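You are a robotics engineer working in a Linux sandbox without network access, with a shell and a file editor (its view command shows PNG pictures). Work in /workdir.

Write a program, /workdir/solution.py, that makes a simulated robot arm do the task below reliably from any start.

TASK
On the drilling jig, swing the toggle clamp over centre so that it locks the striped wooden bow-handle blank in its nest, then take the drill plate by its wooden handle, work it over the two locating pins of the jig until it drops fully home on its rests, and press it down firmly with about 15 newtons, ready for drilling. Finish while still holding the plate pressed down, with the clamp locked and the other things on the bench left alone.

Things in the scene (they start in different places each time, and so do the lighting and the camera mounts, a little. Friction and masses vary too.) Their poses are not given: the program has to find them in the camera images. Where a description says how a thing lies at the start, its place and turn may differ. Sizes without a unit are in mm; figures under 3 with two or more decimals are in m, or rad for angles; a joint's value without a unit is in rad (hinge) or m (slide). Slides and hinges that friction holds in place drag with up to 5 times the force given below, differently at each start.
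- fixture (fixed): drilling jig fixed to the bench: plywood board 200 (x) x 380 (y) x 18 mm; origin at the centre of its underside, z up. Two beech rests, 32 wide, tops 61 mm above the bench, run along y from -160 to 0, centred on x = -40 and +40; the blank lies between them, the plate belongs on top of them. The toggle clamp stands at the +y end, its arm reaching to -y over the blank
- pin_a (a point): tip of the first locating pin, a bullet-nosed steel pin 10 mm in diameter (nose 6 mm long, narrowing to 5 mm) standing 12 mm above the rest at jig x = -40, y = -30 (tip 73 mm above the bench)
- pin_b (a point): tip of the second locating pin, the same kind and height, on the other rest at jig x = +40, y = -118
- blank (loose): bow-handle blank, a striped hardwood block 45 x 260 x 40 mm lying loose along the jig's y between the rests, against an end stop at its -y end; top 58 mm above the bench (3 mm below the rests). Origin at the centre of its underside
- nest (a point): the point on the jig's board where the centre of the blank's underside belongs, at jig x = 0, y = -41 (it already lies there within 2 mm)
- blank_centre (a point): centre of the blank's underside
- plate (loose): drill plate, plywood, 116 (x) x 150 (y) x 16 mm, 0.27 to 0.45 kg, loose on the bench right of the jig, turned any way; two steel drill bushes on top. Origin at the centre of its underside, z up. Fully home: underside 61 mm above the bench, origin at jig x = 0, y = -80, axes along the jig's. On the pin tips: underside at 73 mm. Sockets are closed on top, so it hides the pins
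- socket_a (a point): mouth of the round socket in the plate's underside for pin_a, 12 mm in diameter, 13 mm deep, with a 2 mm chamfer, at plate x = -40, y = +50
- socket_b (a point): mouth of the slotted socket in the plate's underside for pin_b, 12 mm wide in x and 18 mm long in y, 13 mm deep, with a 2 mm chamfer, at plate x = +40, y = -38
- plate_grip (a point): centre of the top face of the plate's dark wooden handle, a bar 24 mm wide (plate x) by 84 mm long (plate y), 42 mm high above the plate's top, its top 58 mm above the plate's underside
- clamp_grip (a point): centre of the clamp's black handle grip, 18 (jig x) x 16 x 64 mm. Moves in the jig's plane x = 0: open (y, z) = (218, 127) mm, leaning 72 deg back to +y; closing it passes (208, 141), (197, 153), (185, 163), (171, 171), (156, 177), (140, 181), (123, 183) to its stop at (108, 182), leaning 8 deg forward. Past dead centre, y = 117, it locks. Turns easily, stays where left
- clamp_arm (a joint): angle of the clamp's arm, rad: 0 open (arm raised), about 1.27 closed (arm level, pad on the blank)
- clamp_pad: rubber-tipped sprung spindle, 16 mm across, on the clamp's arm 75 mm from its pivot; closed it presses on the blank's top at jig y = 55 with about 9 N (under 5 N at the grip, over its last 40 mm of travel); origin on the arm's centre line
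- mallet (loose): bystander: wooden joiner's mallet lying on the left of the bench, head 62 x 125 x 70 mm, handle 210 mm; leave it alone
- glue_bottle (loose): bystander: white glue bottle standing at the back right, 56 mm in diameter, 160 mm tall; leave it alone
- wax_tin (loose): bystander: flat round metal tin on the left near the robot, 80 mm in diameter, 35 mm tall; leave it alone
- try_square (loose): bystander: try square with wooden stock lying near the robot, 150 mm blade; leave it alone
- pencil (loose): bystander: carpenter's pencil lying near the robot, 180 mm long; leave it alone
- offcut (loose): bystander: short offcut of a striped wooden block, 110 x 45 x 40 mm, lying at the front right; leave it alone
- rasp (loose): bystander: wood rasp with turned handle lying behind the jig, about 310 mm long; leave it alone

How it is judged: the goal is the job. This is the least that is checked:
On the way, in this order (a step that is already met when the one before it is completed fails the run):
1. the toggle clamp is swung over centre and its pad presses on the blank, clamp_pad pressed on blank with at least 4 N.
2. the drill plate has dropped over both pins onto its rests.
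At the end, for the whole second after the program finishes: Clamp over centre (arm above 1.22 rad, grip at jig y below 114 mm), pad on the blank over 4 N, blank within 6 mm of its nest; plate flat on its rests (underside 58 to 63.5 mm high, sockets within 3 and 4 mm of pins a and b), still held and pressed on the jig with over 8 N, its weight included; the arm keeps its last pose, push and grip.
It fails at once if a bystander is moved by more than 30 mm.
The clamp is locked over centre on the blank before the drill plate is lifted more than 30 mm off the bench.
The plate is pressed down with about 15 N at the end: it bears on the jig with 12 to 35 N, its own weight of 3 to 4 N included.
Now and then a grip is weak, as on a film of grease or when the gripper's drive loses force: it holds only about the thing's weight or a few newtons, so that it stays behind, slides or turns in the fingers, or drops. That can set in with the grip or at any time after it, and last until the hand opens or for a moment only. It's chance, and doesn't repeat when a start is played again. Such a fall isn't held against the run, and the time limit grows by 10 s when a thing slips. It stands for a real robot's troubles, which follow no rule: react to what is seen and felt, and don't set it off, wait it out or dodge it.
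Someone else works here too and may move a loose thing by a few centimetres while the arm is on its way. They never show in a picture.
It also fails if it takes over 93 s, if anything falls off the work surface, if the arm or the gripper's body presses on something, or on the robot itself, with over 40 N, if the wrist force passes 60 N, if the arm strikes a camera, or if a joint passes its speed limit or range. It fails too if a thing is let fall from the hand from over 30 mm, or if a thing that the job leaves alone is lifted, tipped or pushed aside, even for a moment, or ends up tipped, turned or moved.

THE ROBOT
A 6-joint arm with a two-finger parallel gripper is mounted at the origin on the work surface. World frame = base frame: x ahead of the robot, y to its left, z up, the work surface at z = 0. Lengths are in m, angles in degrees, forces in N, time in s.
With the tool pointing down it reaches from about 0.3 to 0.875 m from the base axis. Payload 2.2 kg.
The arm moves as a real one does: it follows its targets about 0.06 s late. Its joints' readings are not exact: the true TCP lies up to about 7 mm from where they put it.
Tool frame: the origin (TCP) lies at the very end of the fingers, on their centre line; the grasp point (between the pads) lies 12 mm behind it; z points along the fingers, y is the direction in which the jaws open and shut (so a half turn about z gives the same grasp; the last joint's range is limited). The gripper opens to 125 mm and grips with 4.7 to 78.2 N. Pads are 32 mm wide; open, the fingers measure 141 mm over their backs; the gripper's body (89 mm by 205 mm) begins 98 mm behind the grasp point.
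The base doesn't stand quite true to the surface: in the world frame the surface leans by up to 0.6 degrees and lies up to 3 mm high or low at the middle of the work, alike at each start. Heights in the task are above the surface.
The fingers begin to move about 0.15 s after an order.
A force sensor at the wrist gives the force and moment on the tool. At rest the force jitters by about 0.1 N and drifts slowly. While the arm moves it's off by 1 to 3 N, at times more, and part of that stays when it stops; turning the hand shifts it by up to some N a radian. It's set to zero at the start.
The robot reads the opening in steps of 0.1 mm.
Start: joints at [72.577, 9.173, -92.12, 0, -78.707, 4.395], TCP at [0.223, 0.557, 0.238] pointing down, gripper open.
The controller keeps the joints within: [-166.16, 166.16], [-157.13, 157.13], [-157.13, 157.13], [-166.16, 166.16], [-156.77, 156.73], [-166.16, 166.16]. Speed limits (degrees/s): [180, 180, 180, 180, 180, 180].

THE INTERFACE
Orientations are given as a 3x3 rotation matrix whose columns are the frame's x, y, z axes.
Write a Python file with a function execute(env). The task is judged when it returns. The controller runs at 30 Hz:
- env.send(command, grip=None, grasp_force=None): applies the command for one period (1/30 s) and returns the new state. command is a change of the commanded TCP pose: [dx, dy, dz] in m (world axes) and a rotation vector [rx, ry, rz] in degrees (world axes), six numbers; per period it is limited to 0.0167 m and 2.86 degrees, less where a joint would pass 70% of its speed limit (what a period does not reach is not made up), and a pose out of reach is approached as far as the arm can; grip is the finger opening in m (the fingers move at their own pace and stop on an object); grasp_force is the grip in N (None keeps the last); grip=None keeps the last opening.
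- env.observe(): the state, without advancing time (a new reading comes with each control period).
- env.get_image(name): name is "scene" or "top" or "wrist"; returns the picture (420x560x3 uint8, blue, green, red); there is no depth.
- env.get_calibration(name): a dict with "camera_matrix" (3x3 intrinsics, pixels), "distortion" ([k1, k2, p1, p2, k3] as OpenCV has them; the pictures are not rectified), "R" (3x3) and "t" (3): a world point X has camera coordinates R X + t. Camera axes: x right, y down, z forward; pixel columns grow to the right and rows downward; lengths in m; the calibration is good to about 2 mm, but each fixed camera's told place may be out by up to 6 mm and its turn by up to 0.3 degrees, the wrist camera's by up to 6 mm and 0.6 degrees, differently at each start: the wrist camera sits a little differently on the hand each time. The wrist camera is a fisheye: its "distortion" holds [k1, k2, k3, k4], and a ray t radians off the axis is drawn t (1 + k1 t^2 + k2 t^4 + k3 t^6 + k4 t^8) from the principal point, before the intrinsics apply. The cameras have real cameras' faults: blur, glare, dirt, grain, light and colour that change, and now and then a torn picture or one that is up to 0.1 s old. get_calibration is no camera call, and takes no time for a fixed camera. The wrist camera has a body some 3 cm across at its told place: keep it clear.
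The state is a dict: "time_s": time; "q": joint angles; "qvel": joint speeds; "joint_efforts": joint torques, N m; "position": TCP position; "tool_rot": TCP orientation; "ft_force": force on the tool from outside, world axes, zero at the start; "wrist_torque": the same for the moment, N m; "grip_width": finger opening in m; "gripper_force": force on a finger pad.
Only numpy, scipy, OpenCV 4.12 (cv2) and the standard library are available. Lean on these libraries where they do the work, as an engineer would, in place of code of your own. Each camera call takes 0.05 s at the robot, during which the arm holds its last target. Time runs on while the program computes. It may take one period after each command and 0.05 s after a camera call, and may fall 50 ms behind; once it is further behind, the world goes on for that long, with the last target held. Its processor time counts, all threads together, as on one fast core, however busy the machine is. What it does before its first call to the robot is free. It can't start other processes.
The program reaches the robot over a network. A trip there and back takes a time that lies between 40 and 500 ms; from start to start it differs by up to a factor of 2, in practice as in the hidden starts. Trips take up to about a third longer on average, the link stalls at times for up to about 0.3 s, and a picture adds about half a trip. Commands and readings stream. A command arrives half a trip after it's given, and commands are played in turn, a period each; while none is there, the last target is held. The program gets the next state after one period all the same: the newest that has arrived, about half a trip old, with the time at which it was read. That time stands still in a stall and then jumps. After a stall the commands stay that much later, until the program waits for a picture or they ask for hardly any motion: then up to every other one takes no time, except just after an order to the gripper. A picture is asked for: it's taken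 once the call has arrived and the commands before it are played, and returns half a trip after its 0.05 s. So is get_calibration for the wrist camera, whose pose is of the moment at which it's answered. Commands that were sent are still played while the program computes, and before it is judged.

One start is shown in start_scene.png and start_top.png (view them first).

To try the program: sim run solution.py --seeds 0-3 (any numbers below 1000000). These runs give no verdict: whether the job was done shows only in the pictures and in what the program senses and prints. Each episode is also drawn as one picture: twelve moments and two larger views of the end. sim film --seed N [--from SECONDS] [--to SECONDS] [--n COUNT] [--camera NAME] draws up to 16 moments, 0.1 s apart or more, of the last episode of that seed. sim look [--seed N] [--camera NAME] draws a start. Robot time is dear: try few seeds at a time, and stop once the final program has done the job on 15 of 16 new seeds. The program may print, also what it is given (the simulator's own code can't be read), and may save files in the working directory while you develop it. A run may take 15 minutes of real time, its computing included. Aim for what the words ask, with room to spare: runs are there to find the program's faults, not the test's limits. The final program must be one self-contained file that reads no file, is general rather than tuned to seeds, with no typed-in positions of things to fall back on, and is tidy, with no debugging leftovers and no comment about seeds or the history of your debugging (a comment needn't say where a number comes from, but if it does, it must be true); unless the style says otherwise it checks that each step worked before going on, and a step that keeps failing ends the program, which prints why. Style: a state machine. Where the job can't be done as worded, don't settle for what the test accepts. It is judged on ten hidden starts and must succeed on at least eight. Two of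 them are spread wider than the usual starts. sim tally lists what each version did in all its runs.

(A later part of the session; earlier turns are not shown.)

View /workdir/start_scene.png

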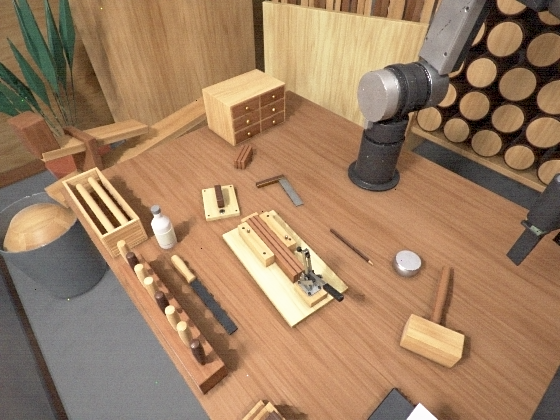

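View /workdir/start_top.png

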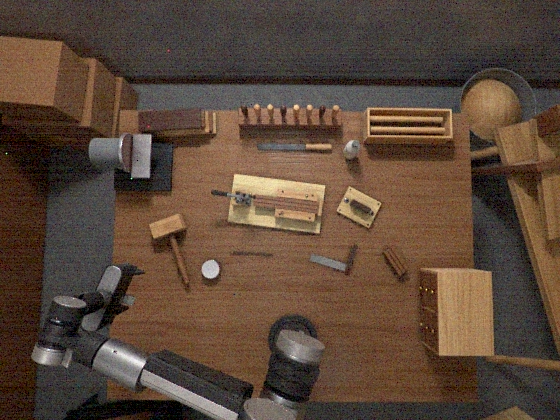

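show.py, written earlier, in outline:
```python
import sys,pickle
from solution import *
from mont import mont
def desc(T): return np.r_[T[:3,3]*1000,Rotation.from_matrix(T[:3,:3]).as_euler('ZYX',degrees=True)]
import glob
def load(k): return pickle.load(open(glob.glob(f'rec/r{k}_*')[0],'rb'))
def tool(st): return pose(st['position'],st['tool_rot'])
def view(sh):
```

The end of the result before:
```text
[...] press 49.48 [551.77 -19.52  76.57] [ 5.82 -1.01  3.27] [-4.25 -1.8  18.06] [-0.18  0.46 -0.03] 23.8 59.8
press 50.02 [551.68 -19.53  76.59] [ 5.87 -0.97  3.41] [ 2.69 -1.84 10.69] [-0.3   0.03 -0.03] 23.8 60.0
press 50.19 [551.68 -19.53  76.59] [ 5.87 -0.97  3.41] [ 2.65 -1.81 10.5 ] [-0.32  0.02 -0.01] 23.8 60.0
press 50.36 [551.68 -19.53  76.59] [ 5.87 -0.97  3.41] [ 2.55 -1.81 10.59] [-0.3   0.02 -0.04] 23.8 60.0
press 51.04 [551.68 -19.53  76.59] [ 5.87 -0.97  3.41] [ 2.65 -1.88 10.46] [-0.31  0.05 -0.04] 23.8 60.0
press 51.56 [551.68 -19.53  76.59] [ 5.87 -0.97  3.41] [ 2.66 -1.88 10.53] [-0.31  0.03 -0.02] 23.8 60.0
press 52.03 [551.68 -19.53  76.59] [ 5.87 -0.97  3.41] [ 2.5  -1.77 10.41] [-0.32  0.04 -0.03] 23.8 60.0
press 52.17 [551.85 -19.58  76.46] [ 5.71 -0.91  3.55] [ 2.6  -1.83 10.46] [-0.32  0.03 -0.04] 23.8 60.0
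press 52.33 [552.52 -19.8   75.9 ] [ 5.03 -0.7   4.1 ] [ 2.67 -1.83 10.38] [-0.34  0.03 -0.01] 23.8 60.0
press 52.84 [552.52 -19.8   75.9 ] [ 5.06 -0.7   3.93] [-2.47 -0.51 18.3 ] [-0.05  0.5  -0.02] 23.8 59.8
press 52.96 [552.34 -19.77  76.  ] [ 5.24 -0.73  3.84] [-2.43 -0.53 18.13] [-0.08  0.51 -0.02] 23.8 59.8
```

```bash
cd /workdir; cat > t8.py <<'E'
from show import *
for k in range(4):
    R=load(k);L=R['log'];A=[];B=[]
    for i in range(10,len(L)):
        tag,s,T=L[i]
        if tag in('lower','press') and all(np.allclose(L[i-j][2],T) for j in range(1,8)) and np.abs(s['qvel']).max()<.15 and abs(s['time_s']-L[i-7][1]['time_s'])>.45:
            Rz=turn('z',np.degrees(np.arctan2(T[1,3],T[0,3])))[:3,:3].T
            c=(0,0,.025);d=apply(tool(s),c)-apply(T,c);r=Rotation.from_matrix(s['tool_rot']@T[:3,:3].T).as_rotvec(degrees=True)
            F=s['ft_force'];M=s['wrist_torque']-np.cross([0,0,-.273],F)
            A.append(np.r_[Rz@F,(Rz@M)[:2],1]);B.append(np.r_[Rz@d*1000,(Rz@r)[:2]])
    A=np.array(A);B=np.array(B);X=np.linalg.lstsq(A,B,rcond=None)[0]
    print(k,'r',np.hypot(*T[:2,3]),len(A));print(X.T.round(3), (A@X-B).std(0))
    if k==3:
        for a,b in list(zip(A,B))[::5]:print(a[:5],b)
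E
python3 t8.py; python3 show.py 1 log 24 30 4; python3 show.py 1 im 6 7 8 9 11 15
```

View /workdir/pics/a.png

```text
0 r 0.479204935987704 20
[[ 0.25 -0.06 -0.2  -0.06 -0.42  6.25]
 [ 0.09 -0.03 -0.07 -0.02 -0.16  1.18]
 [-0.26  0.06  0.19  0.03  0.44 -1.58]
 [ 0.01 -0.   -0.01 -0.   -0.01  0.12]
 [-0.05  0.01  0.04  0.01  0.09 -1.06]] [0.01 0.   0.01 0.   0.  ]
1 r 0.6225629824148704 31
[[ 0.9   0.24  0.25  1.17 -2.75  1.97]
 [ 0.06  0.42  0.    0.9  -0.45 -0.24]
 [ 0.34  0.34  0.24  0.84 -1.65  1.2 ]
 [-0.    0.02 -0.    0.09 -0.02 -0.01]
 [-0.07  0.01 -0.02 -0.5   0.71 -0.2 ]] [0.14 0.05 0.32 0.01 0.03]
2 r 0.47303204310450014 31
[[ 0.81 -1.77  0.33 -3.89 -1.14  2.79]
 [-0.13  0.34 -0.05  0.15  0.51 -0.51]
 [ 0.14 -0.29  0.15 -0.33 -0.44  1.44]
 [-0.   -0.02  0.   -0.06  0.03 -0.05]
 [-0.14  0.04 -0.03 -0.05  0.35 -0.29]] [0.14 0.1  0.06 0.02 0.02]
3 r 0.5506447039841921 122
[[ 1.09  0.03  0.3  -0.59 -2.55  1.96]
 [ 0.16 -0.29  0.19 -3.02  0.24 -3.54]
 [ 0.41 -0.    0.24 -1.17 -0.98  0.62]
 [-0.01  0.06 -0.    0.16  0.07 -0.03]
 [-0.12 -0.   -0.04  0.02  0.3   0.1 ]] [0.1  0.18 0.11 0.04 0.01]
[-7.56  3.25 14.49 -0.94 -0.61] [ 0.64 -0.08  3.   -0.03  0.23]
[ 0.57 -1.29  7.66 -0.04  0.69] [ 3.03 -1.41  1.88 -0.04 -0.06]
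[ 0.56 -1.27  7.65 -0.04  0.68] [ 3.03 -1.41  1.88 -0.04 -0.06]
[ 0.46 -1.44 10.46  0.24  0.55] [ 4.16 -1.48  2.62 -0.02 -0.16]
[-4.17 -1.83 18.12  0.29 -0.68] [ 4.55 -1.17  3.72 -0.14 -0.29]
[ 2.69 -1.74 10.53  0.16  0.74] [ 6.07 -0.81  3.41 -0.12 -0.4 ]
[ 2.64 -1.69 10.49  0.13  0.72] [ 6.08 -0.81  3.41 -0.12 -0.4 ]
[ 2.59 -1.79 10.44  0.18  0.71] [ 6.08 -0.81  3.41 -0.12 -0.4 ]
[ 2.58 -1.87 10.51  0.18  0.71] [ 6.08 -0.81  3.41 -0.12 -0.4 ]
[ 2.21 -0.9  11.5   0.08  0.61] [ 6.18 -0.64  3.44 -0.01 -0.4 ]
[-3.37 -0.54 18.93  0.33 -0.59] [ 5.46 -1.05  4.03 -0.04 -0.4 ]
[ 3.25 -0.62 10.57  0.19  0.73] [ 6.8  -1.14  3.61 -0.07 -0.48]
[ 3.39 -0.56 10.68  0.21  0.77] [ 6.8  -1.14  3.61 -0.07 -0.48]
[ 3.27 -0.55 10.6   0.18  0.73] [ 6.8  -1.14  3.61 -0.07 -0.48]
[ 3.15 -0.59 10.67  0.21  0.69] [ 6.8  -1.14  3.61 -0.07 -0.48]
[ 2.46 -1.64 11.31  0.22  0.59] [ 6.61 -1.18  3.62 -0.12 -0.45]
[-2.81 -0.57 19.23  0.12 -0.47] [ 5.78 -0.67  4.2  -0.05 -0.43]
[ 3.25 -0.66 11.25  0.14  0.75] [ 6.8  -0.74  3.64  0.01 -0.48]
[ 3.38 -0.66 11.21  0.14  0.8 ] [ 6.79 -0.74  3.64  0.01 -0.48]
[ 3.21 -0.66 11.11  0.13  0.74] [ 6.8  -0.74  3.64  0.01 -0.48]
[ 3.28 -0.68 11.14  0.15  0.76] [ 6.8  -0.74  3.64  0.01 -0.48]
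[ 3.39 -0.49 10.99  0.15  0.76] [ 6.84 -1.    3.65  0.02 -0.49]
[ 3.47 -0.56 10.72  0.13  0.77] [ 6.96 -1.44  3.68 -0.04 -0.5 ]
[ 3.35 -0.51 10.68  0.14  0.72] [ 6.96 -1.45  3.68 -0.04 -0.5 ]
[ 3.43 -0.61 10.7   0.17  0.76] [ 6.96 -1.44  3.68 -0.04 -0.5 ]
carry 24.43 [ 534.38 -367.03   36.74] [ 1.28 -0.2   0.61] [ 0.44 -0.18 -3.82] [-0.03 -0.07  0.  ] 23.8 59.9
carry 24.52 [ 534.38 -367.03   48.78] [  1.    -0.18 -11.59] [-0.09 -0.03 -3.98] [-0.02 -0.    0.01] 23.8 59.9
carry 24.68 [ 534.38 -367.03   78.88] [  1.05  -0.27 -41.65] [ 0.17  0.08 -3.84] [-0.03 -0.03  0.  ] 23.8 59.9
carry 24.83 [ 534.38 -367.03  118.01] [ -3.01   2.21 -76.42] [-1.03  0.21 -7.82] [0.07 0.14 0.  ] 23.8 59.9
carry 24.97 [ 534.38 -367.03  157.14] [  2.73  -1.4  -89.67] [ 4.27 -3.37 -2.67] [-0.47 -0.72 -0.01] 23.8 59.9
carry 25.1 [ 534.38 -367.03  187.24] [ -1.66   1.16 -88.65] [-1.05 -0.12 -5.56] [ 0.12  0.21 -0.  ] 23.8 59.9
carry 25.22 [ 534.38 -367.03  199.28] [  1.83  -0.94 -61.84] [ 1.18  0.45 -2.21] [-0.1  -0.07  0.01] 23.8 59.9
carry 25.37 [ 536.51 -360.07  199.28] [  0.04  -7.98 -20.47] [ 0.46  0.01 -2.57] [ 0.01 -0.02  0.  ] 23.8 59.9
carry 25.5 [ 542.32 -341.08  199.28] [ -5.   -27.46   1.72] [-0.38 -0.29 -0.97] [ 0.02 -0.02 -0.01] 23.8 59.9
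carry 25.62 [ 550.95 -312.88  199.28] [-15.14 -54.75   1.43] [-0.31 -0.31 -5.4 ] [ 0.    0.01 -0.  ] 23.8 59.9
carry 25.74 [ 561.52 -278.32  199.28] [-25.7  -82.79  -0.53] [-1.63 -2.66 -4.02] [-0.33  0.09 -0.  ] 23.8 59.9
carry 25.9 [ 573.18 -240.22  199.28] [-28.49 -93.64  -0.43] [ 0.12 -1.58 -3.41] [-0.15  0.   -0.  ] 23.8 59.9
carry 25.98 [ 585.05 -201.4   199.28] [ -34.02 -113.23    0.19] [-0.2  -0.63 -3.09] [-0.08 -0.02 -0.01] 23.8 59.9
carry 26.17 [ 596.27 -164.71  199.28] [ -30.4  -100.97    0.47] [ 0.68  0.12 -3.88] [-0.05 -0.    0.  ] 23.8 50.9
carry 26.3 [ 605.98 -132.98  199.28] [-28.15 -93.64   0.68] [-0.09 -0.25 -4.32] [ 0.02 -0.06 -0.02] 23.8 60.0
carry 26.43 [ 613.31 -109.03  199.28] [-23.83 -78.65   0.7 ] [ 0.06  0.45 -3.25] [ 0.04 -0.01 -0.  ] 23.8 60.0
carry 26.54 [617.39 -95.7  199.28] [-18.97 -62.46   0.74] [ 0.17  0.31 -4.13] [ 0.11  0.   -0.01] 23.8 60.0
align 26.64 [617.93 -93.9  195.87] [-12.45 -40.07   4.14] [ 0.81  0.41 -3.79] [ 0.14 -0.05  0.01] 23.8 60.0
align 26.78 [617.87 -93.92 174.64] [ -5.61 -13.14  24.64] [ 0.64  0.62 -4.84] [0.22 0.02 0.01] 23.8 60.0
align 26.88 [617.8  -93.93 147.42] [-1.25 -2.13 51.91] [ 0.28  1.47 -3.41] [ 0.23 -0.03 -0.01] 23.8 60.0
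align 27.09 [617.76 -93.94 130.17] [ 4.19 -0.59 65.77] [ 0.75 -1.   -0.33] [-0.1  -0.07  0.01] 23.8 60.0
align 27.15 [617.75 -93.94 129.28] [ 5.42 -0.46 58.03] [ 1.    1.18 -0.6 ] [ 0.1  -0.2   0.01] 23.8 60.0
align 27.33 [617.75 -93.94 129.28] [ 0.23 -0.36 15.63] [ 0.66  0.17 -5.57] [0.06 0.05 0.01] 23.8 60.0
align 28.05 [617.75 -93.94 129.28] [ 1.27 -0.37  0.2 ] [ 0.11 -0.19 -3.92] [0.05 0.02 0.01] 23.8 60.0
align 28.24 [617.75 -93.94 129.28] [ 1.26 -0.37  0.2 ] [ 0.08 -0.28 -3.84] [ 0.03  0.04 -0.01] 23.8 60.0
align 28.32 [617.75 -93.94 129.28] [ 1.16 -0.26  0.09] [ 0.03 -0.35 -4.01] [0.05 0.04 0.01] 23.8 60.0
align 28.94 [617.75 -93.94 129.28] [ 0.93 -0.21  0.11] [ 0.02 -0.31 -3.79] [ 0.04  0.05 -0.  ] 23.8 60.0
align 29.11 [617.43 -93.9  114.46] [ 1.28 -0.26 14.95] [ 0.19 -0.19 -3.78] [0.05 0.05 0.  ] 23.8 60.0
align 29.23 [617.22 -93.86 104.85] [ 1.46 -0.29 24.53] [-0.02 -0.15 -3.86] [ 0.04  0.04 -0.01] 23.8 60.0
align 29.36 [617.22 -93.86 104.85] [ 4.26 -0.53 22.25] [ 0.1  -0.17  0.16] [0.04 0.01 0.01] 23.8 60.0
align 29.94 [617.24 -93.88 104.82] [ 0.88 -0.21 -0.21] [ 0.16 -0.38 -3.86] [0.02 0.05 0.  ] 23.8 60.0
```

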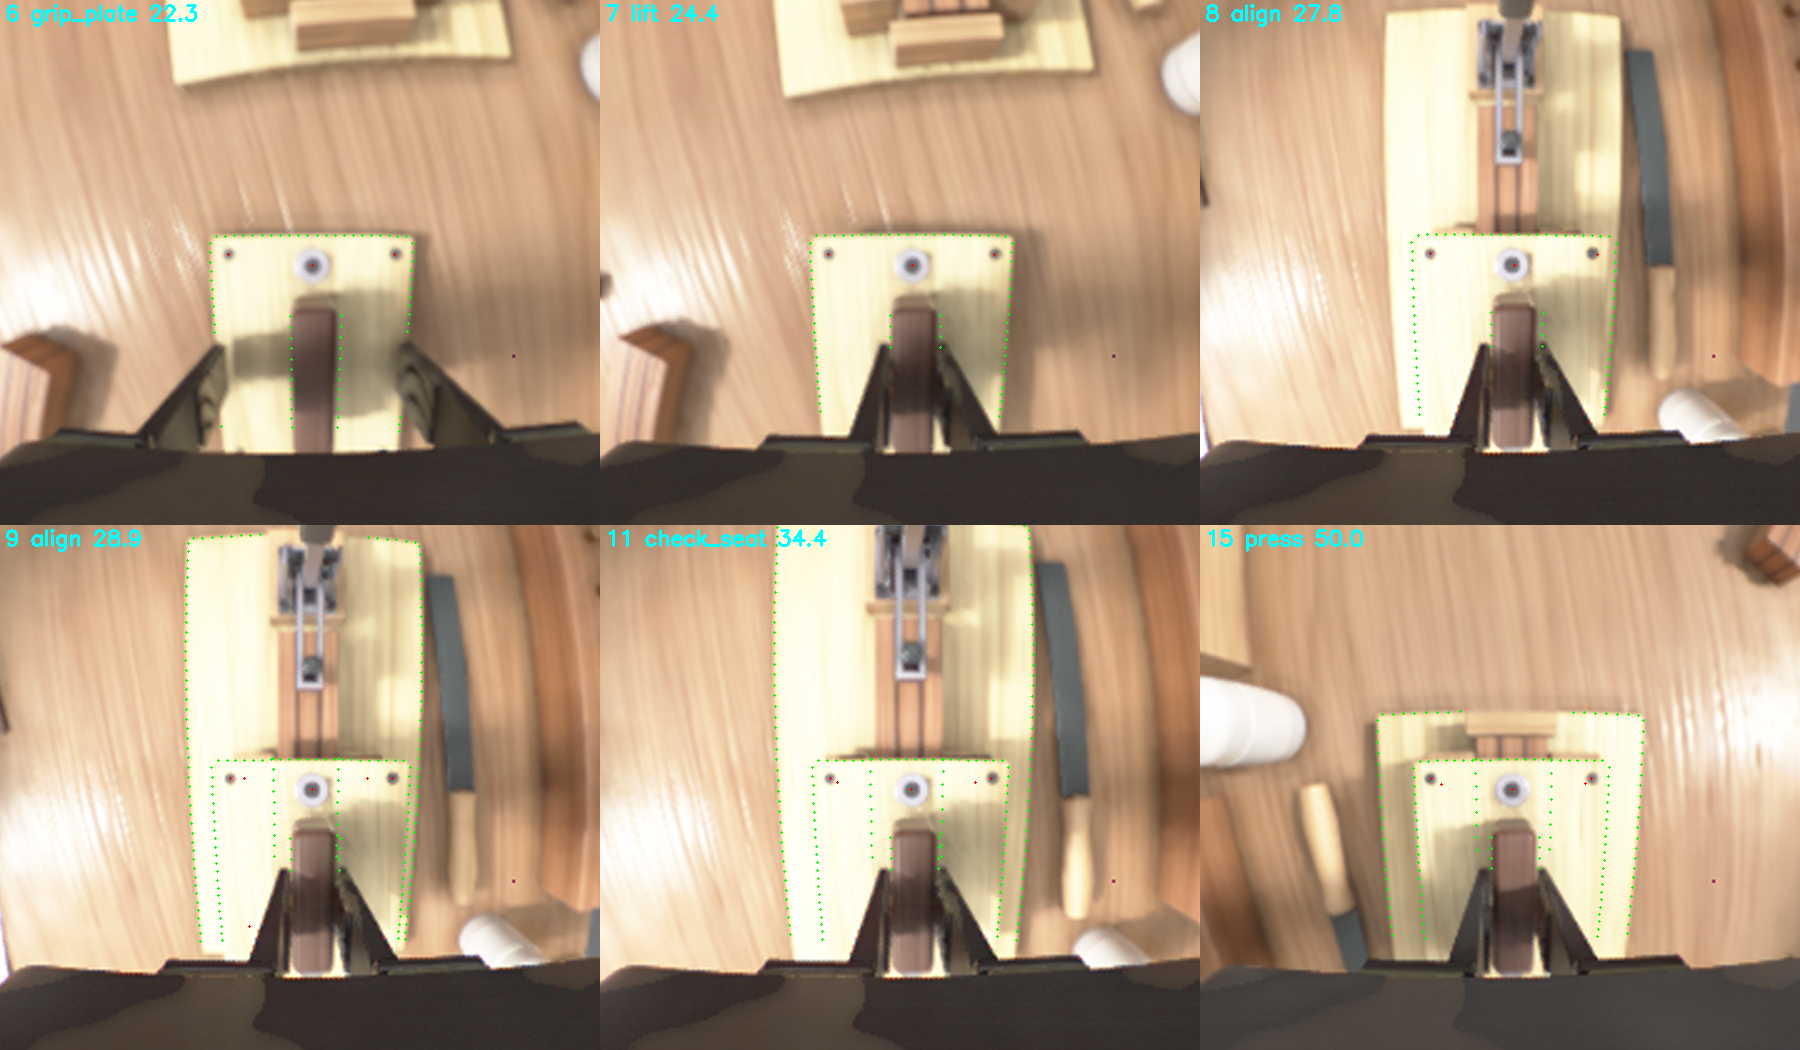

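```bash
cd /workdir; python3 show.py 1 log 11.5 15 3; python3 show.py 0 log 7 13.5 5; cat > t9.py <<'E'
from show import *
HELD=Shape(rectangle(12,42,57,-1)[:3]+rectangle(58,75,16,1)[2:],spacing=4,dots=PLATE.dots/MM,boxes=PLATE.boxes/MM)
HELD2=Shape(rectangle(12,42,57,-1)[:2]+[((-8,-41,57),(8,-41,57),(0,-1,0))]+rectangle(58,75,16,1)[3:],spacing=4,dots=PLATE.dots/MM,boxes=PLATE.boxes/MM)
for k in range(4):
    R=load(k)
    for i,sh in enumerate(R['shots']):
        if sh[0] in('lift','align','check_seat','press'):
            v=view(sh);T=tool(sh[3]);g=T@inv(DOWN)@shift(z=-.025)
            f=fit_shape(v,HELD2,g,15,3,reaches=(6,4,2));f2=fit_shape(v,HELD2,g,15,.7,reaches=(6,4,2))
            print(k,i,sh[0],desc(DOWN@inv(T)@f.pose),round(f.support,2),f.dots,desc(DOWN@inv(T)@f2.pose),round(f2.support,2),f2.dots, v.sees(apply(f.pose,[[0,-.041,.057]])))
E
python3 t9.py
```

```text
swing_clamp 11.53 [651.08 115.22 164.05] [ 2.19 20.35 -3.55] [-5.51  3.05 -2.09] [ 0.91  1.45 -0.23] 18.1 9.9
swing_clamp 11.62 [650.33 109.52 164.67] [ 2.09 20.18 -2.6 ] [-5.59  2.44 -2.14] [ 0.87  1.45 -0.21] 18.0 9.9
swing_clamp 11.75 [649.67 104.44 164.98] [ 1.63 17.52 -1.26] [-5.38  3.49 -2.15] [ 1.02  1.48 -0.19] 18.0 10.0
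swing_clamp 11.85 [649.09 100.1  165.01] [ 1.31 15.78 -0.39] [-5.69  2.99 -2.07] [ 1.04  1.48 -0.18] 18.0 10.0
swing_clamp 11.96 [648.63  96.58 164.85] [ 0.84 12.98  0.36] [-5.47  2.98 -2.22] [ 0.98  1.46 -0.18] 18.0 10.0
swing_clamp 12.03 [648.27  93.88 164.56] [ 0.66 12.07  0.81] [-5.3   2.59 -2.95] [ 0.92  1.4  -0.14] 18.0 10.0
swing_clamp 12.12 [648.02  91.99 164.27] [0.17 9.1  1.15] [-4.89  2.42 -3.71] [ 0.8   1.3  -0.15] 18.0 10.0
swing_clamp 12.22 [647.87  90.85 164.04] [-0.26  6.51  1.27] [-4.25  2.27 -4.27] [ 0.75  1.11 -0.14] 18.0 10.0
swing_clamp 12.3 [647.82  90.47 163.96] [-0.54  4.51  1.22] [-4.94  2.02 -3.55] [ 0.71  1.26 -0.15] 18.0 10.0
swing_clamp 12.42 [647.61  88.87 163.96] [-0.58  4.17  1.03] [-5.44  4.81 -2.25] [ 1.41  1.44 -0.15] 18.0 10.0
swing_clamp 12.47 [647.13  85.21 163.96] [-0.13  7.53  0.99] [-5.49  6.05 -1.77] [ 1.69  1.45 -0.14] 18.0 10.0
swing_clamp 12.57 [646.61  81.26 163.96] [ 0.35 11.12  0.94] [-5.51  6.93 -1.57] [ 1.93  1.48 -0.13] 18.0 10.0
swing_clamp 12.75 [646.28  78.78 163.96] [ 0.65 13.39  0.9 ] [-5.5   8.6  -1.01] [ 2.25  1.46 -0.17] 18.0 10.0
swing_clamp 12.86 [646.26  78.58 163.96] [ 0.49 12.21  0.73] [-4.88 12.26 -2.26] [ 3.23  1.33 -0.14] 18.0 10.0
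swing_clamp 13.22 [646.26  78.58 163.96] [0.1  9.56 0.38] [-3.58 19.7  -3.98] [ 5.02  1.04 -0.1 ] 18.0 10.0
swing_clamp 13.31 [646.26  78.58 163.96] [0.1  9.56 0.38] [-3.6  19.68 -3.92] [ 4.99  1.01 -0.1 ] 18.0 10.0
swing_clamp 13.43 [646.87  83.26 163.96] [-0.52  4.88  0.39] [-3.53 19.68 -3.93] [ 4.99  1.04 -0.08] 18.0 10.0
swing_clamp 13.53 [647.74  89.82 163.96] [-1.38 -1.67  0.39] [-3.65 19.66 -4.02] [ 5.01  1.04 -0.09] 18.0 10.0
swing_clamp 13.62 [647.82  90.47 163.96] [-1.47 -2.33  0.39] [-3.63 19.65 -3.86] [ 5.02  1.04 -0.09] 18.0 10.0
swing_clamp 13.71 [647.82  90.47 163.96] [-1.47 -2.09  0.41] [-3.64 16.09 -2.61] [ 4.24  1.02 -0.05] 18.0 10.0
swing_clamp 13.8 [647.82  90.47 163.96] [-1.31 -1.09  0.57] [-5.01 10.06 -1.35] [ 2.67  1.44 -0.02] 18.0 10.0
swing_clamp 13.91 [647.82  90.47 163.96] [-1.11  0.43  0.8 ] [-5.51  5.62 -0.27] [ 1.2   1.62 -0.04] 18.0 10.0
swing_clamp 14.34 [647.82  90.47 163.96] [ 2.06 -1.81  1.01] [-0.18 -0.   -0.25] [0.02 0.03 0.  ] 59.8 0.0
swing_clamp 14.44 [647.82  90.47 163.96] [ 1.91 -1.78  0.57] [ 0.32 -0.76  0.19] [-0.02  0.    0.01] 60.0 0.0
inspect_clamp 14.54 [647.82  90.47 165.94] [ 1.69 -1.26 -1.64] [0.02 0.09 0.19] [ 0.04 -0.01 -0.01] 60.0 0.0
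inspect_clamp 14.63 [647.82  90.47 188.96] [  1.38  -1.02 -24.76] [ 0.18 -0.18  0.23] [-0.    0.   -0.02] 60.0 0.0
inspect_clamp 14.73 [647.82  90.47 219.65] [  1.22  -0.64 -55.49] [ 0.19 -0.07  0.07] [0.01 0.01 0.01] 60.0 0.0
inspect_clamp 14.82 [647.82  90.47 235.  ] [  0.7   -0.53 -70.75] [ 0.99 -0.41 -0.78] [ 0.02 -0.08  0.01] 60.0 0.0
inspect_clamp 14.89 [640.48  85.62 236.57] [  4.46   3.96 -68.53] [ 0.16 -0.09 -6.55] [ 0.01  0.02 -0.01] 61.0 0.0
inspect_clamp 14.99 [622.11  73.48 240.5 ] [ 23.37  16.24 -43.6 ] [-1.72 -0.12 -0.53] [ 0.    0.15 -0.01] 81.2 0.0
grip_clamp 7.03 [469.34 276.97 118.23] [-0.52  0.71 37.11] [ 0.58 -0.58 -0.28] [-0.01  0.01  0.01] 60.0 0.0
grip_clamp 7.21 [469.73 276.6  106.57] [-0.23 -0.01 20.96] [ 0.08  0.15 -0.67] [-0.01  0.01 -0.  ] 60.0 0.0
grip_clamp 7.32 [469.75 276.59 106.18] [ 0.02 -0.4   8.38] [-0.29 -0.16 -0.78] [ 0.01 -0.   -0.  ] 60.0 0.0
grip_clamp 7.53 [469.75 276.59 106.18] [ 0.58 -0.53 -0.46] [ 0.05 -0.39 -0.39] [-0.01  0.02 -0.  ] 60.0 0.0
grip_clamp 7.68 [469.75 276.59 106.18] [ 0.59 -0.5  -0.51] [-0.41 -0.24 -0.63] [-0.    0.03  0.  ] 43.0 0.0
grip_clamp 8.2 [469.75 276.59 106.18] [ 1.17 -0.22  0.11] [ 0.96 -0.09 -0.8 ] [ 0.   -0.14 -0.13] 18.0 10.0
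grip_clamp 8.37 [470.2  276.61 106.18] [ 0.71 -0.25  0.12] [ 0.87 -0.22 -0.89] [ 0.01 -0.15 -0.11] 18.0 10.0
swing_clamp 8.53 [470.9  276.61 106.23] [ 0.01 -0.25  0.07] [ 0.96 -0.15 -0.88] [-0.   -0.15 -0.14] 18.0 10.0
swing_clamp 8.69 [470.96 275.54 107.91] [-0.04  0.82 -1.6 ] [ 0.45 -0.23 -1.14] [-0.03 -0.07 -0.18] 18.0 10.0
swing_clamp 8.87 [471.09 273.03 111.66] [-0.16  3.28 -5.25] [-0.7   0.91 -2.03] [ 0.36  0.12 -0.19] 18.0 10.0
swing_clamp 9.01 [471.29 269.14 116.99] [-0.34  6.49 -9.34] [-0.26  2.91 -4.22] [ 0.94  0.08 -0.21] 18.0 10.0
swing_clamp 9.2 [471.56 263.96 123.34] [-0.42  7.61 -9.66] [-1.23  1.89 -2.64] [ 0.67  0.28 -0.23] 18.0 10.0
swing_clamp 9.35 [471.89 257.61 130.19] [ -0.55   9.89 -11.  ] [-2.56  2.31 -3.06] [ 0.77  0.58 -0.21] 18.0 10.0
swing_clamp 9.5 [472.26 250.26 137.03] [ -0.66  11.97 -11.6 ] [-3.53  1.29 -2.52] [ 0.65  0.95 -0.24] 18.0 10.0
swing_clamp 9.69 [472.69 241.67 143.44] [-0.72 12.54 -9.95] [-5.5   0.59 -3.04] [ 0.42  1.35 -0.24] 18.0 10.0
swing_clamp 9.83 [473.18 231.72 149.09] [-0.96 15.74 -9.97] [-5.36  0.46 -3.69] [ 0.34  1.33 -0.2 ] 18.0 10.0
swing_clamp 10.02 [473.69 221.19 153.76] [-1.1  16.14 -7.82] [-5.42  0.79 -4.22] [ 0.3   1.36 -0.19] 18.0 10.0
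swing_clamp 10.18 [474.2  210.51 157.33] [-1.25 17.05 -6.36] [-5.48  0.72 -4.27] [ 0.33  1.39 -0.21] 18.0 10.0
swing_clamp 10.32 [474.71 199.89 159.83] [-1.44 18.42 -5.2 ] [-5.46 -0.26 -5.07] [ 0.21  1.33 -0.19] 18.0 10.0
swing_clamp 10.47 [475.2  189.65 161.4 ] [-1.6  19.67 -4.11] [-5.61  0.47 -6.31] [ 0.28  1.39 -0.16] 18.0 10.0
swing_clamp 10.69 [475.62 180.75 162.06] [-1.53 14.56 -2.08] [-5.13  1.57 -8.23] [ 0.58  1.34 -0.14] 18.0 10.0
swing_clamp 10.87 [475.94 173.93 161.99] [-1.5  11.05 -1.12] [ -5.12   1.63 -10.53] [ 0.62  1.33 -0.11] 18.0 10.0
swing_clamp 11.03 [476.15 169.4  161.52] [-1.46  8.41 -0.53] [ -5.23   2.67 -11.82] [ 0.74  1.33 -0.12] 18.0 10.0
swing_clamp 11.18 [476.25 167.07 161.09] [-1.46  7.64 -0.23] [ -5.06   8.81 -12.69] [ 2.31  1.31 -0.08] 18.0 10.0
swing_clamp 11.35 [476.31 165.93 161.01] [-1.43  7.27 -0.24] [ -5.98  13.42 -11.14] [ 3.45  1.57 -0.1 ] 18.0 10.0
swing_clamp 11.51 [476.58 160.01 161.  ] [-1.67 12.57 -0.29] [ -6.68  15.36 -10.13] [ 3.95  1.73 -0.1 ] 18.0 10.0
swing_clamp 11.67 [476.82 154.9  160.99] [-1.86 16.67 -0.25] [-6.91 17.33 -9.2 ] [ 4.31  1.83 -0.09] 18.0 10.0
swing_clamp 12.09 [476.83 154.7  160.99] [-1.38  7.31  0.92] [-10.22  18.01  -3.17] [ 4.52  2.69 -0.02] 18.0 10.0
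swing_clamp 12.29 [476.8  155.37 160.99] [-1.35  6.65  0.92] [-10.19  18.01  -3.19] [ 4.5   2.7  -0.02] 18.0 10.0
swing_clamp 12.45 [476.3  166.03 161.01] [-0.85 -4.01  0.9 ] [-10.23  17.88  -3.12] [ 4.49  2.7  -0.02] 18.0 10.0
swing_clamp 12.6 [476.27 166.69 161.01] [-0.88 -4.23  0.97] [-9.09 14.63 -1.81] [3.6  2.42 0.02] 18.0 10.0
swing_clamp 12.78 [476.27 166.69 161.01] [-1.01 -1.73  1.39] [-7.81  1.89  2.13] [ 0.3   2.11 -0.02] 18.0 10.0
swing_clamp 13.22 [476.27 166.69 161.01] [ 2.81 -1.36  1.47] [-0.08 -0.34 -0.09] [-0.03 -0.    0.01] 59.8 0.0
inspect_clamp 13.43 [476.27 166.69 161.01] [ 2.23 -0.45  0.89] [-0.14 -0.08 -0.09] [0.02 0.01 0.01] 60.0 0.0
0 7 lift [  0.01   0.25 -43.18  -0.03  -1.19   0.5 ] 0.81 3 [ -0.01   0.11 -42.4    0.08   0.11   0.01] 0.79 3 [ True]
0 11 lift [ -0.04  -0.47 -21.09   0.13   0.4    0.32] 0.84 3 [  0.04  -0.56 -20.86   0.11   0.15   0.02] 0.86 3 [False]
0 12 align [  0.02  -1.04 -21.28   0.07  -1.13   0.53] 0.63 3 [ -0.17  -1.18 -20.61   0.05   0.01   0.03] 0.57 3 [False]
0 13 align [  0.05  -1.08 -21.27   0.1   -1.16   0.51] 0.76 3 [ -0.15  -1.21 -20.64   0.06   0.     0.03] 0.7 3 [False]
0 14 check_seat [ -0.18  -1.11 -21.78   0.1   -0.77   0.58] 0.82 3 [ -0.32  -1.26 -21.06   0.07   0.01   0.03] 0.84 3 [False]
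0 15 press [ -0.17  -1.1  -21.74   0.11  -0.8    0.57] 0.82 3 [ -0.33  -1.26 -21.04   0.07  -0.01   0.03] 0.84 3 [False]
1 7 lift [ -0.32  -0.09 -24.08   0.18   0.48   0.32] 0.84 3 [ -0.27  -0.18 -23.88   0.14   0.1    0.02] 0.84 3 [False]
1 8 align [ -0.76  -0.27 -29.31   0.05   0.99   0.03] 0.76 3 [ -0.64  -0.29 -29.49   0.04  -0.     0.01] 0.7 3 [False]
1 9 align [ -0.78  -0.29 -29.32   0.03   0.98   0.02] 0.76 3 [ -0.64  -0.3  -29.5    0.02   0.     0.01] 0.7 3 [False]
1 10 align [ -0.31  -0.32 -29.59   0.16  -1.26   0.09] 0.81 3 [ -0.54  -0.34 -29.45   0.1    0.03   0.01] 0.76 3 [False]
1 11 check_seat [ -0.41  -0.15 -29.15   0.18  -1.02   0.11] 0.84 3 [ -0.64  -0.18 -29.05   0.1   -0.04   0.01] 0.81 3 [False]
1 12 align [ -0.87  -0.51 -30.25  -0.02   0.97  -0.02] 0.68 3 [ -0.69  -0.52 -30.51   0.01   0.02   0.01] 0.73 3 [False]
1 13 align [ -0.67  -0.46 -30.01   0.12   0.87   0.02] 0.81 3 [ -0.55  -0.47 -30.23   0.1    0.06   0.01] 0.81 3 [False]
1 14 check_seat [ -0.62  -0.35 -29.88   0.11   0.82   0.03] 0.84 3 [ -0.49  -0.36 -30.07   0.1    0.08   0.01] 0.89 3 [False]
1 15 press [ -0.66  -0.33 -29.91   0.1    0.85   0.04] 0.84 3 [ -0.51  -0.34 -30.09   0.09   0.08   0.01] 0.84 3 [False]
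2 7 lift [  0.08  -1.03 -44.48  -0.09  -1.07   0.01] 0.83 3 [ -0.05  -1.03 -45.01  -0.07   0.03   0.02] 0.81 3 [ True]
2 11 lift [  0.41  -0.79 -23.69  -0.01  -1.78   0.14] 0.87 3 [  0.23  -0.81 -23.31   0.     0.06   0.01] 0.84 3 [False]
2 12 align [  0.42  -0.69 -23.53   0.1   -1.79   0.2 ] 0.36 3 [  0.77  -0.87 -24.7    0.05   0.04   0.  ] 0.32 3 [False]
2 13 align [  0.51  -0.8  -23.53   0.12  -1.87   0.15] 0.67 3 [  0.28  -0.84 -23.18   0.08   0.14   0.01] 0.62 3 [False]
2 14 check_seat [  0.43  -0.74 -23.28   0.18  -1.8    0.27] 0.69 3 [  0.28  -0.82 -22.9    0.13   0.17   0.01] 0.65 3 [False]
2 15 align [  0.15  -0.75 -22.75   0.08   0.49  -0.04] 0.54 3 [  0.6   -0.83 -24.51   0.05   0.    -0.01] 0.54 3 [False]
2 16 align [  0.31  -0.99 -23.22   0.33   0.45   0.01] 0.66 3 [  0.77  -1.11 -25.77   0.1   -0.08  -0.  ] 0.7 3 [False]
2 17 check_seat [  0.45  -0.99 -23.24   0.37   0.31   0.03] 0.66 3 [  0.46  -1.01 -23.81   0.18   0.09   0.  ] 0.76 3 [False]
2 18 press [  0.34  -1.11 -22.6    0.29   0.55  -0.03] 0.81 3 [  0.82  -1.21 -25.41   0.06  -0.04  -0.01] 0.84 3 [False]
3 7 lift [  0.38  -1.46 -25.54  -0.14  -0.8    0.31] 0.92 3 [  0.28  -1.54 -24.94  -0.1   -0.06   0.01] 0.84 3 [False]
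3 8 align [  0.29  -1.51 -24.03  -0.08  -0.1    0.19] 0.76 3 [  0.3   -1.56 -23.79  -0.06  -0.01   0.01] 0.76 3 [False]
3 9 align [  0.17  -1.38 -23.96  -0.17   0.02   0.24] 0.73 3 [  0.25  -1.45 -23.7   -0.11   0.02   0.02] 0.73 3 [False]
3 10 check_seat [  0.27  -1.35 -23.52   0.05   0.19   0.22] 0.73 3 [  0.3   -1.41 -23.36   0.04   0.06   0.02] 0.73 3 [False]
3 11 align [  1.32  -1.86 -24.35   0.81  -1.62   0.26] 0.72 3 [ -0.08  -1.92 -26.09   0.04  -0.13   0.01] 0.68 3 [False]
3 12 align [  1.    -1.8  -24.49   0.52  -1.49   0.32] 0.89 3 [ -0.02  -1.89 -25.87   0.06  -0.16   0.02] 0.78 3 [False]
3 13 check_seat [  0.65  -1.54 -24.04   0.19  -1.39   0.35] 0.86 3 [  0.1   -1.63 -23.94   0.01  -0.19   0.01] 0.84 3 [False]
3 14 press [  0.67  -1.53 -24.11   0.17  -1.24   0.36] 0.89 3 [  0.23  -1.62 -23.49   0.01  -0.18   0.01] 0.78 3 [False]
3 15 press [  0.5   -1.54 -24.27   0.05  -1.11   0.4 ] 0.86 3 [  0.11  -1.64 -23.76  -0.06  -0.2    0.01] 0.78 3 [False]
3 16 press [  0.48  -1.53 -24.2    0.08  -1.17   0.34] 0.89 3 [ -0.06  -1.63 -24.76  -0.04  -0.18   0.01] 0.86 3 [False]
3 17 press [  0.5   -1.49 -24.14   0.07  -1.07   0.38] 0.86 3 [  0.12  -1.59 -23.55  -0.05  -0.19   0.01] 0.76 3 [False]
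```

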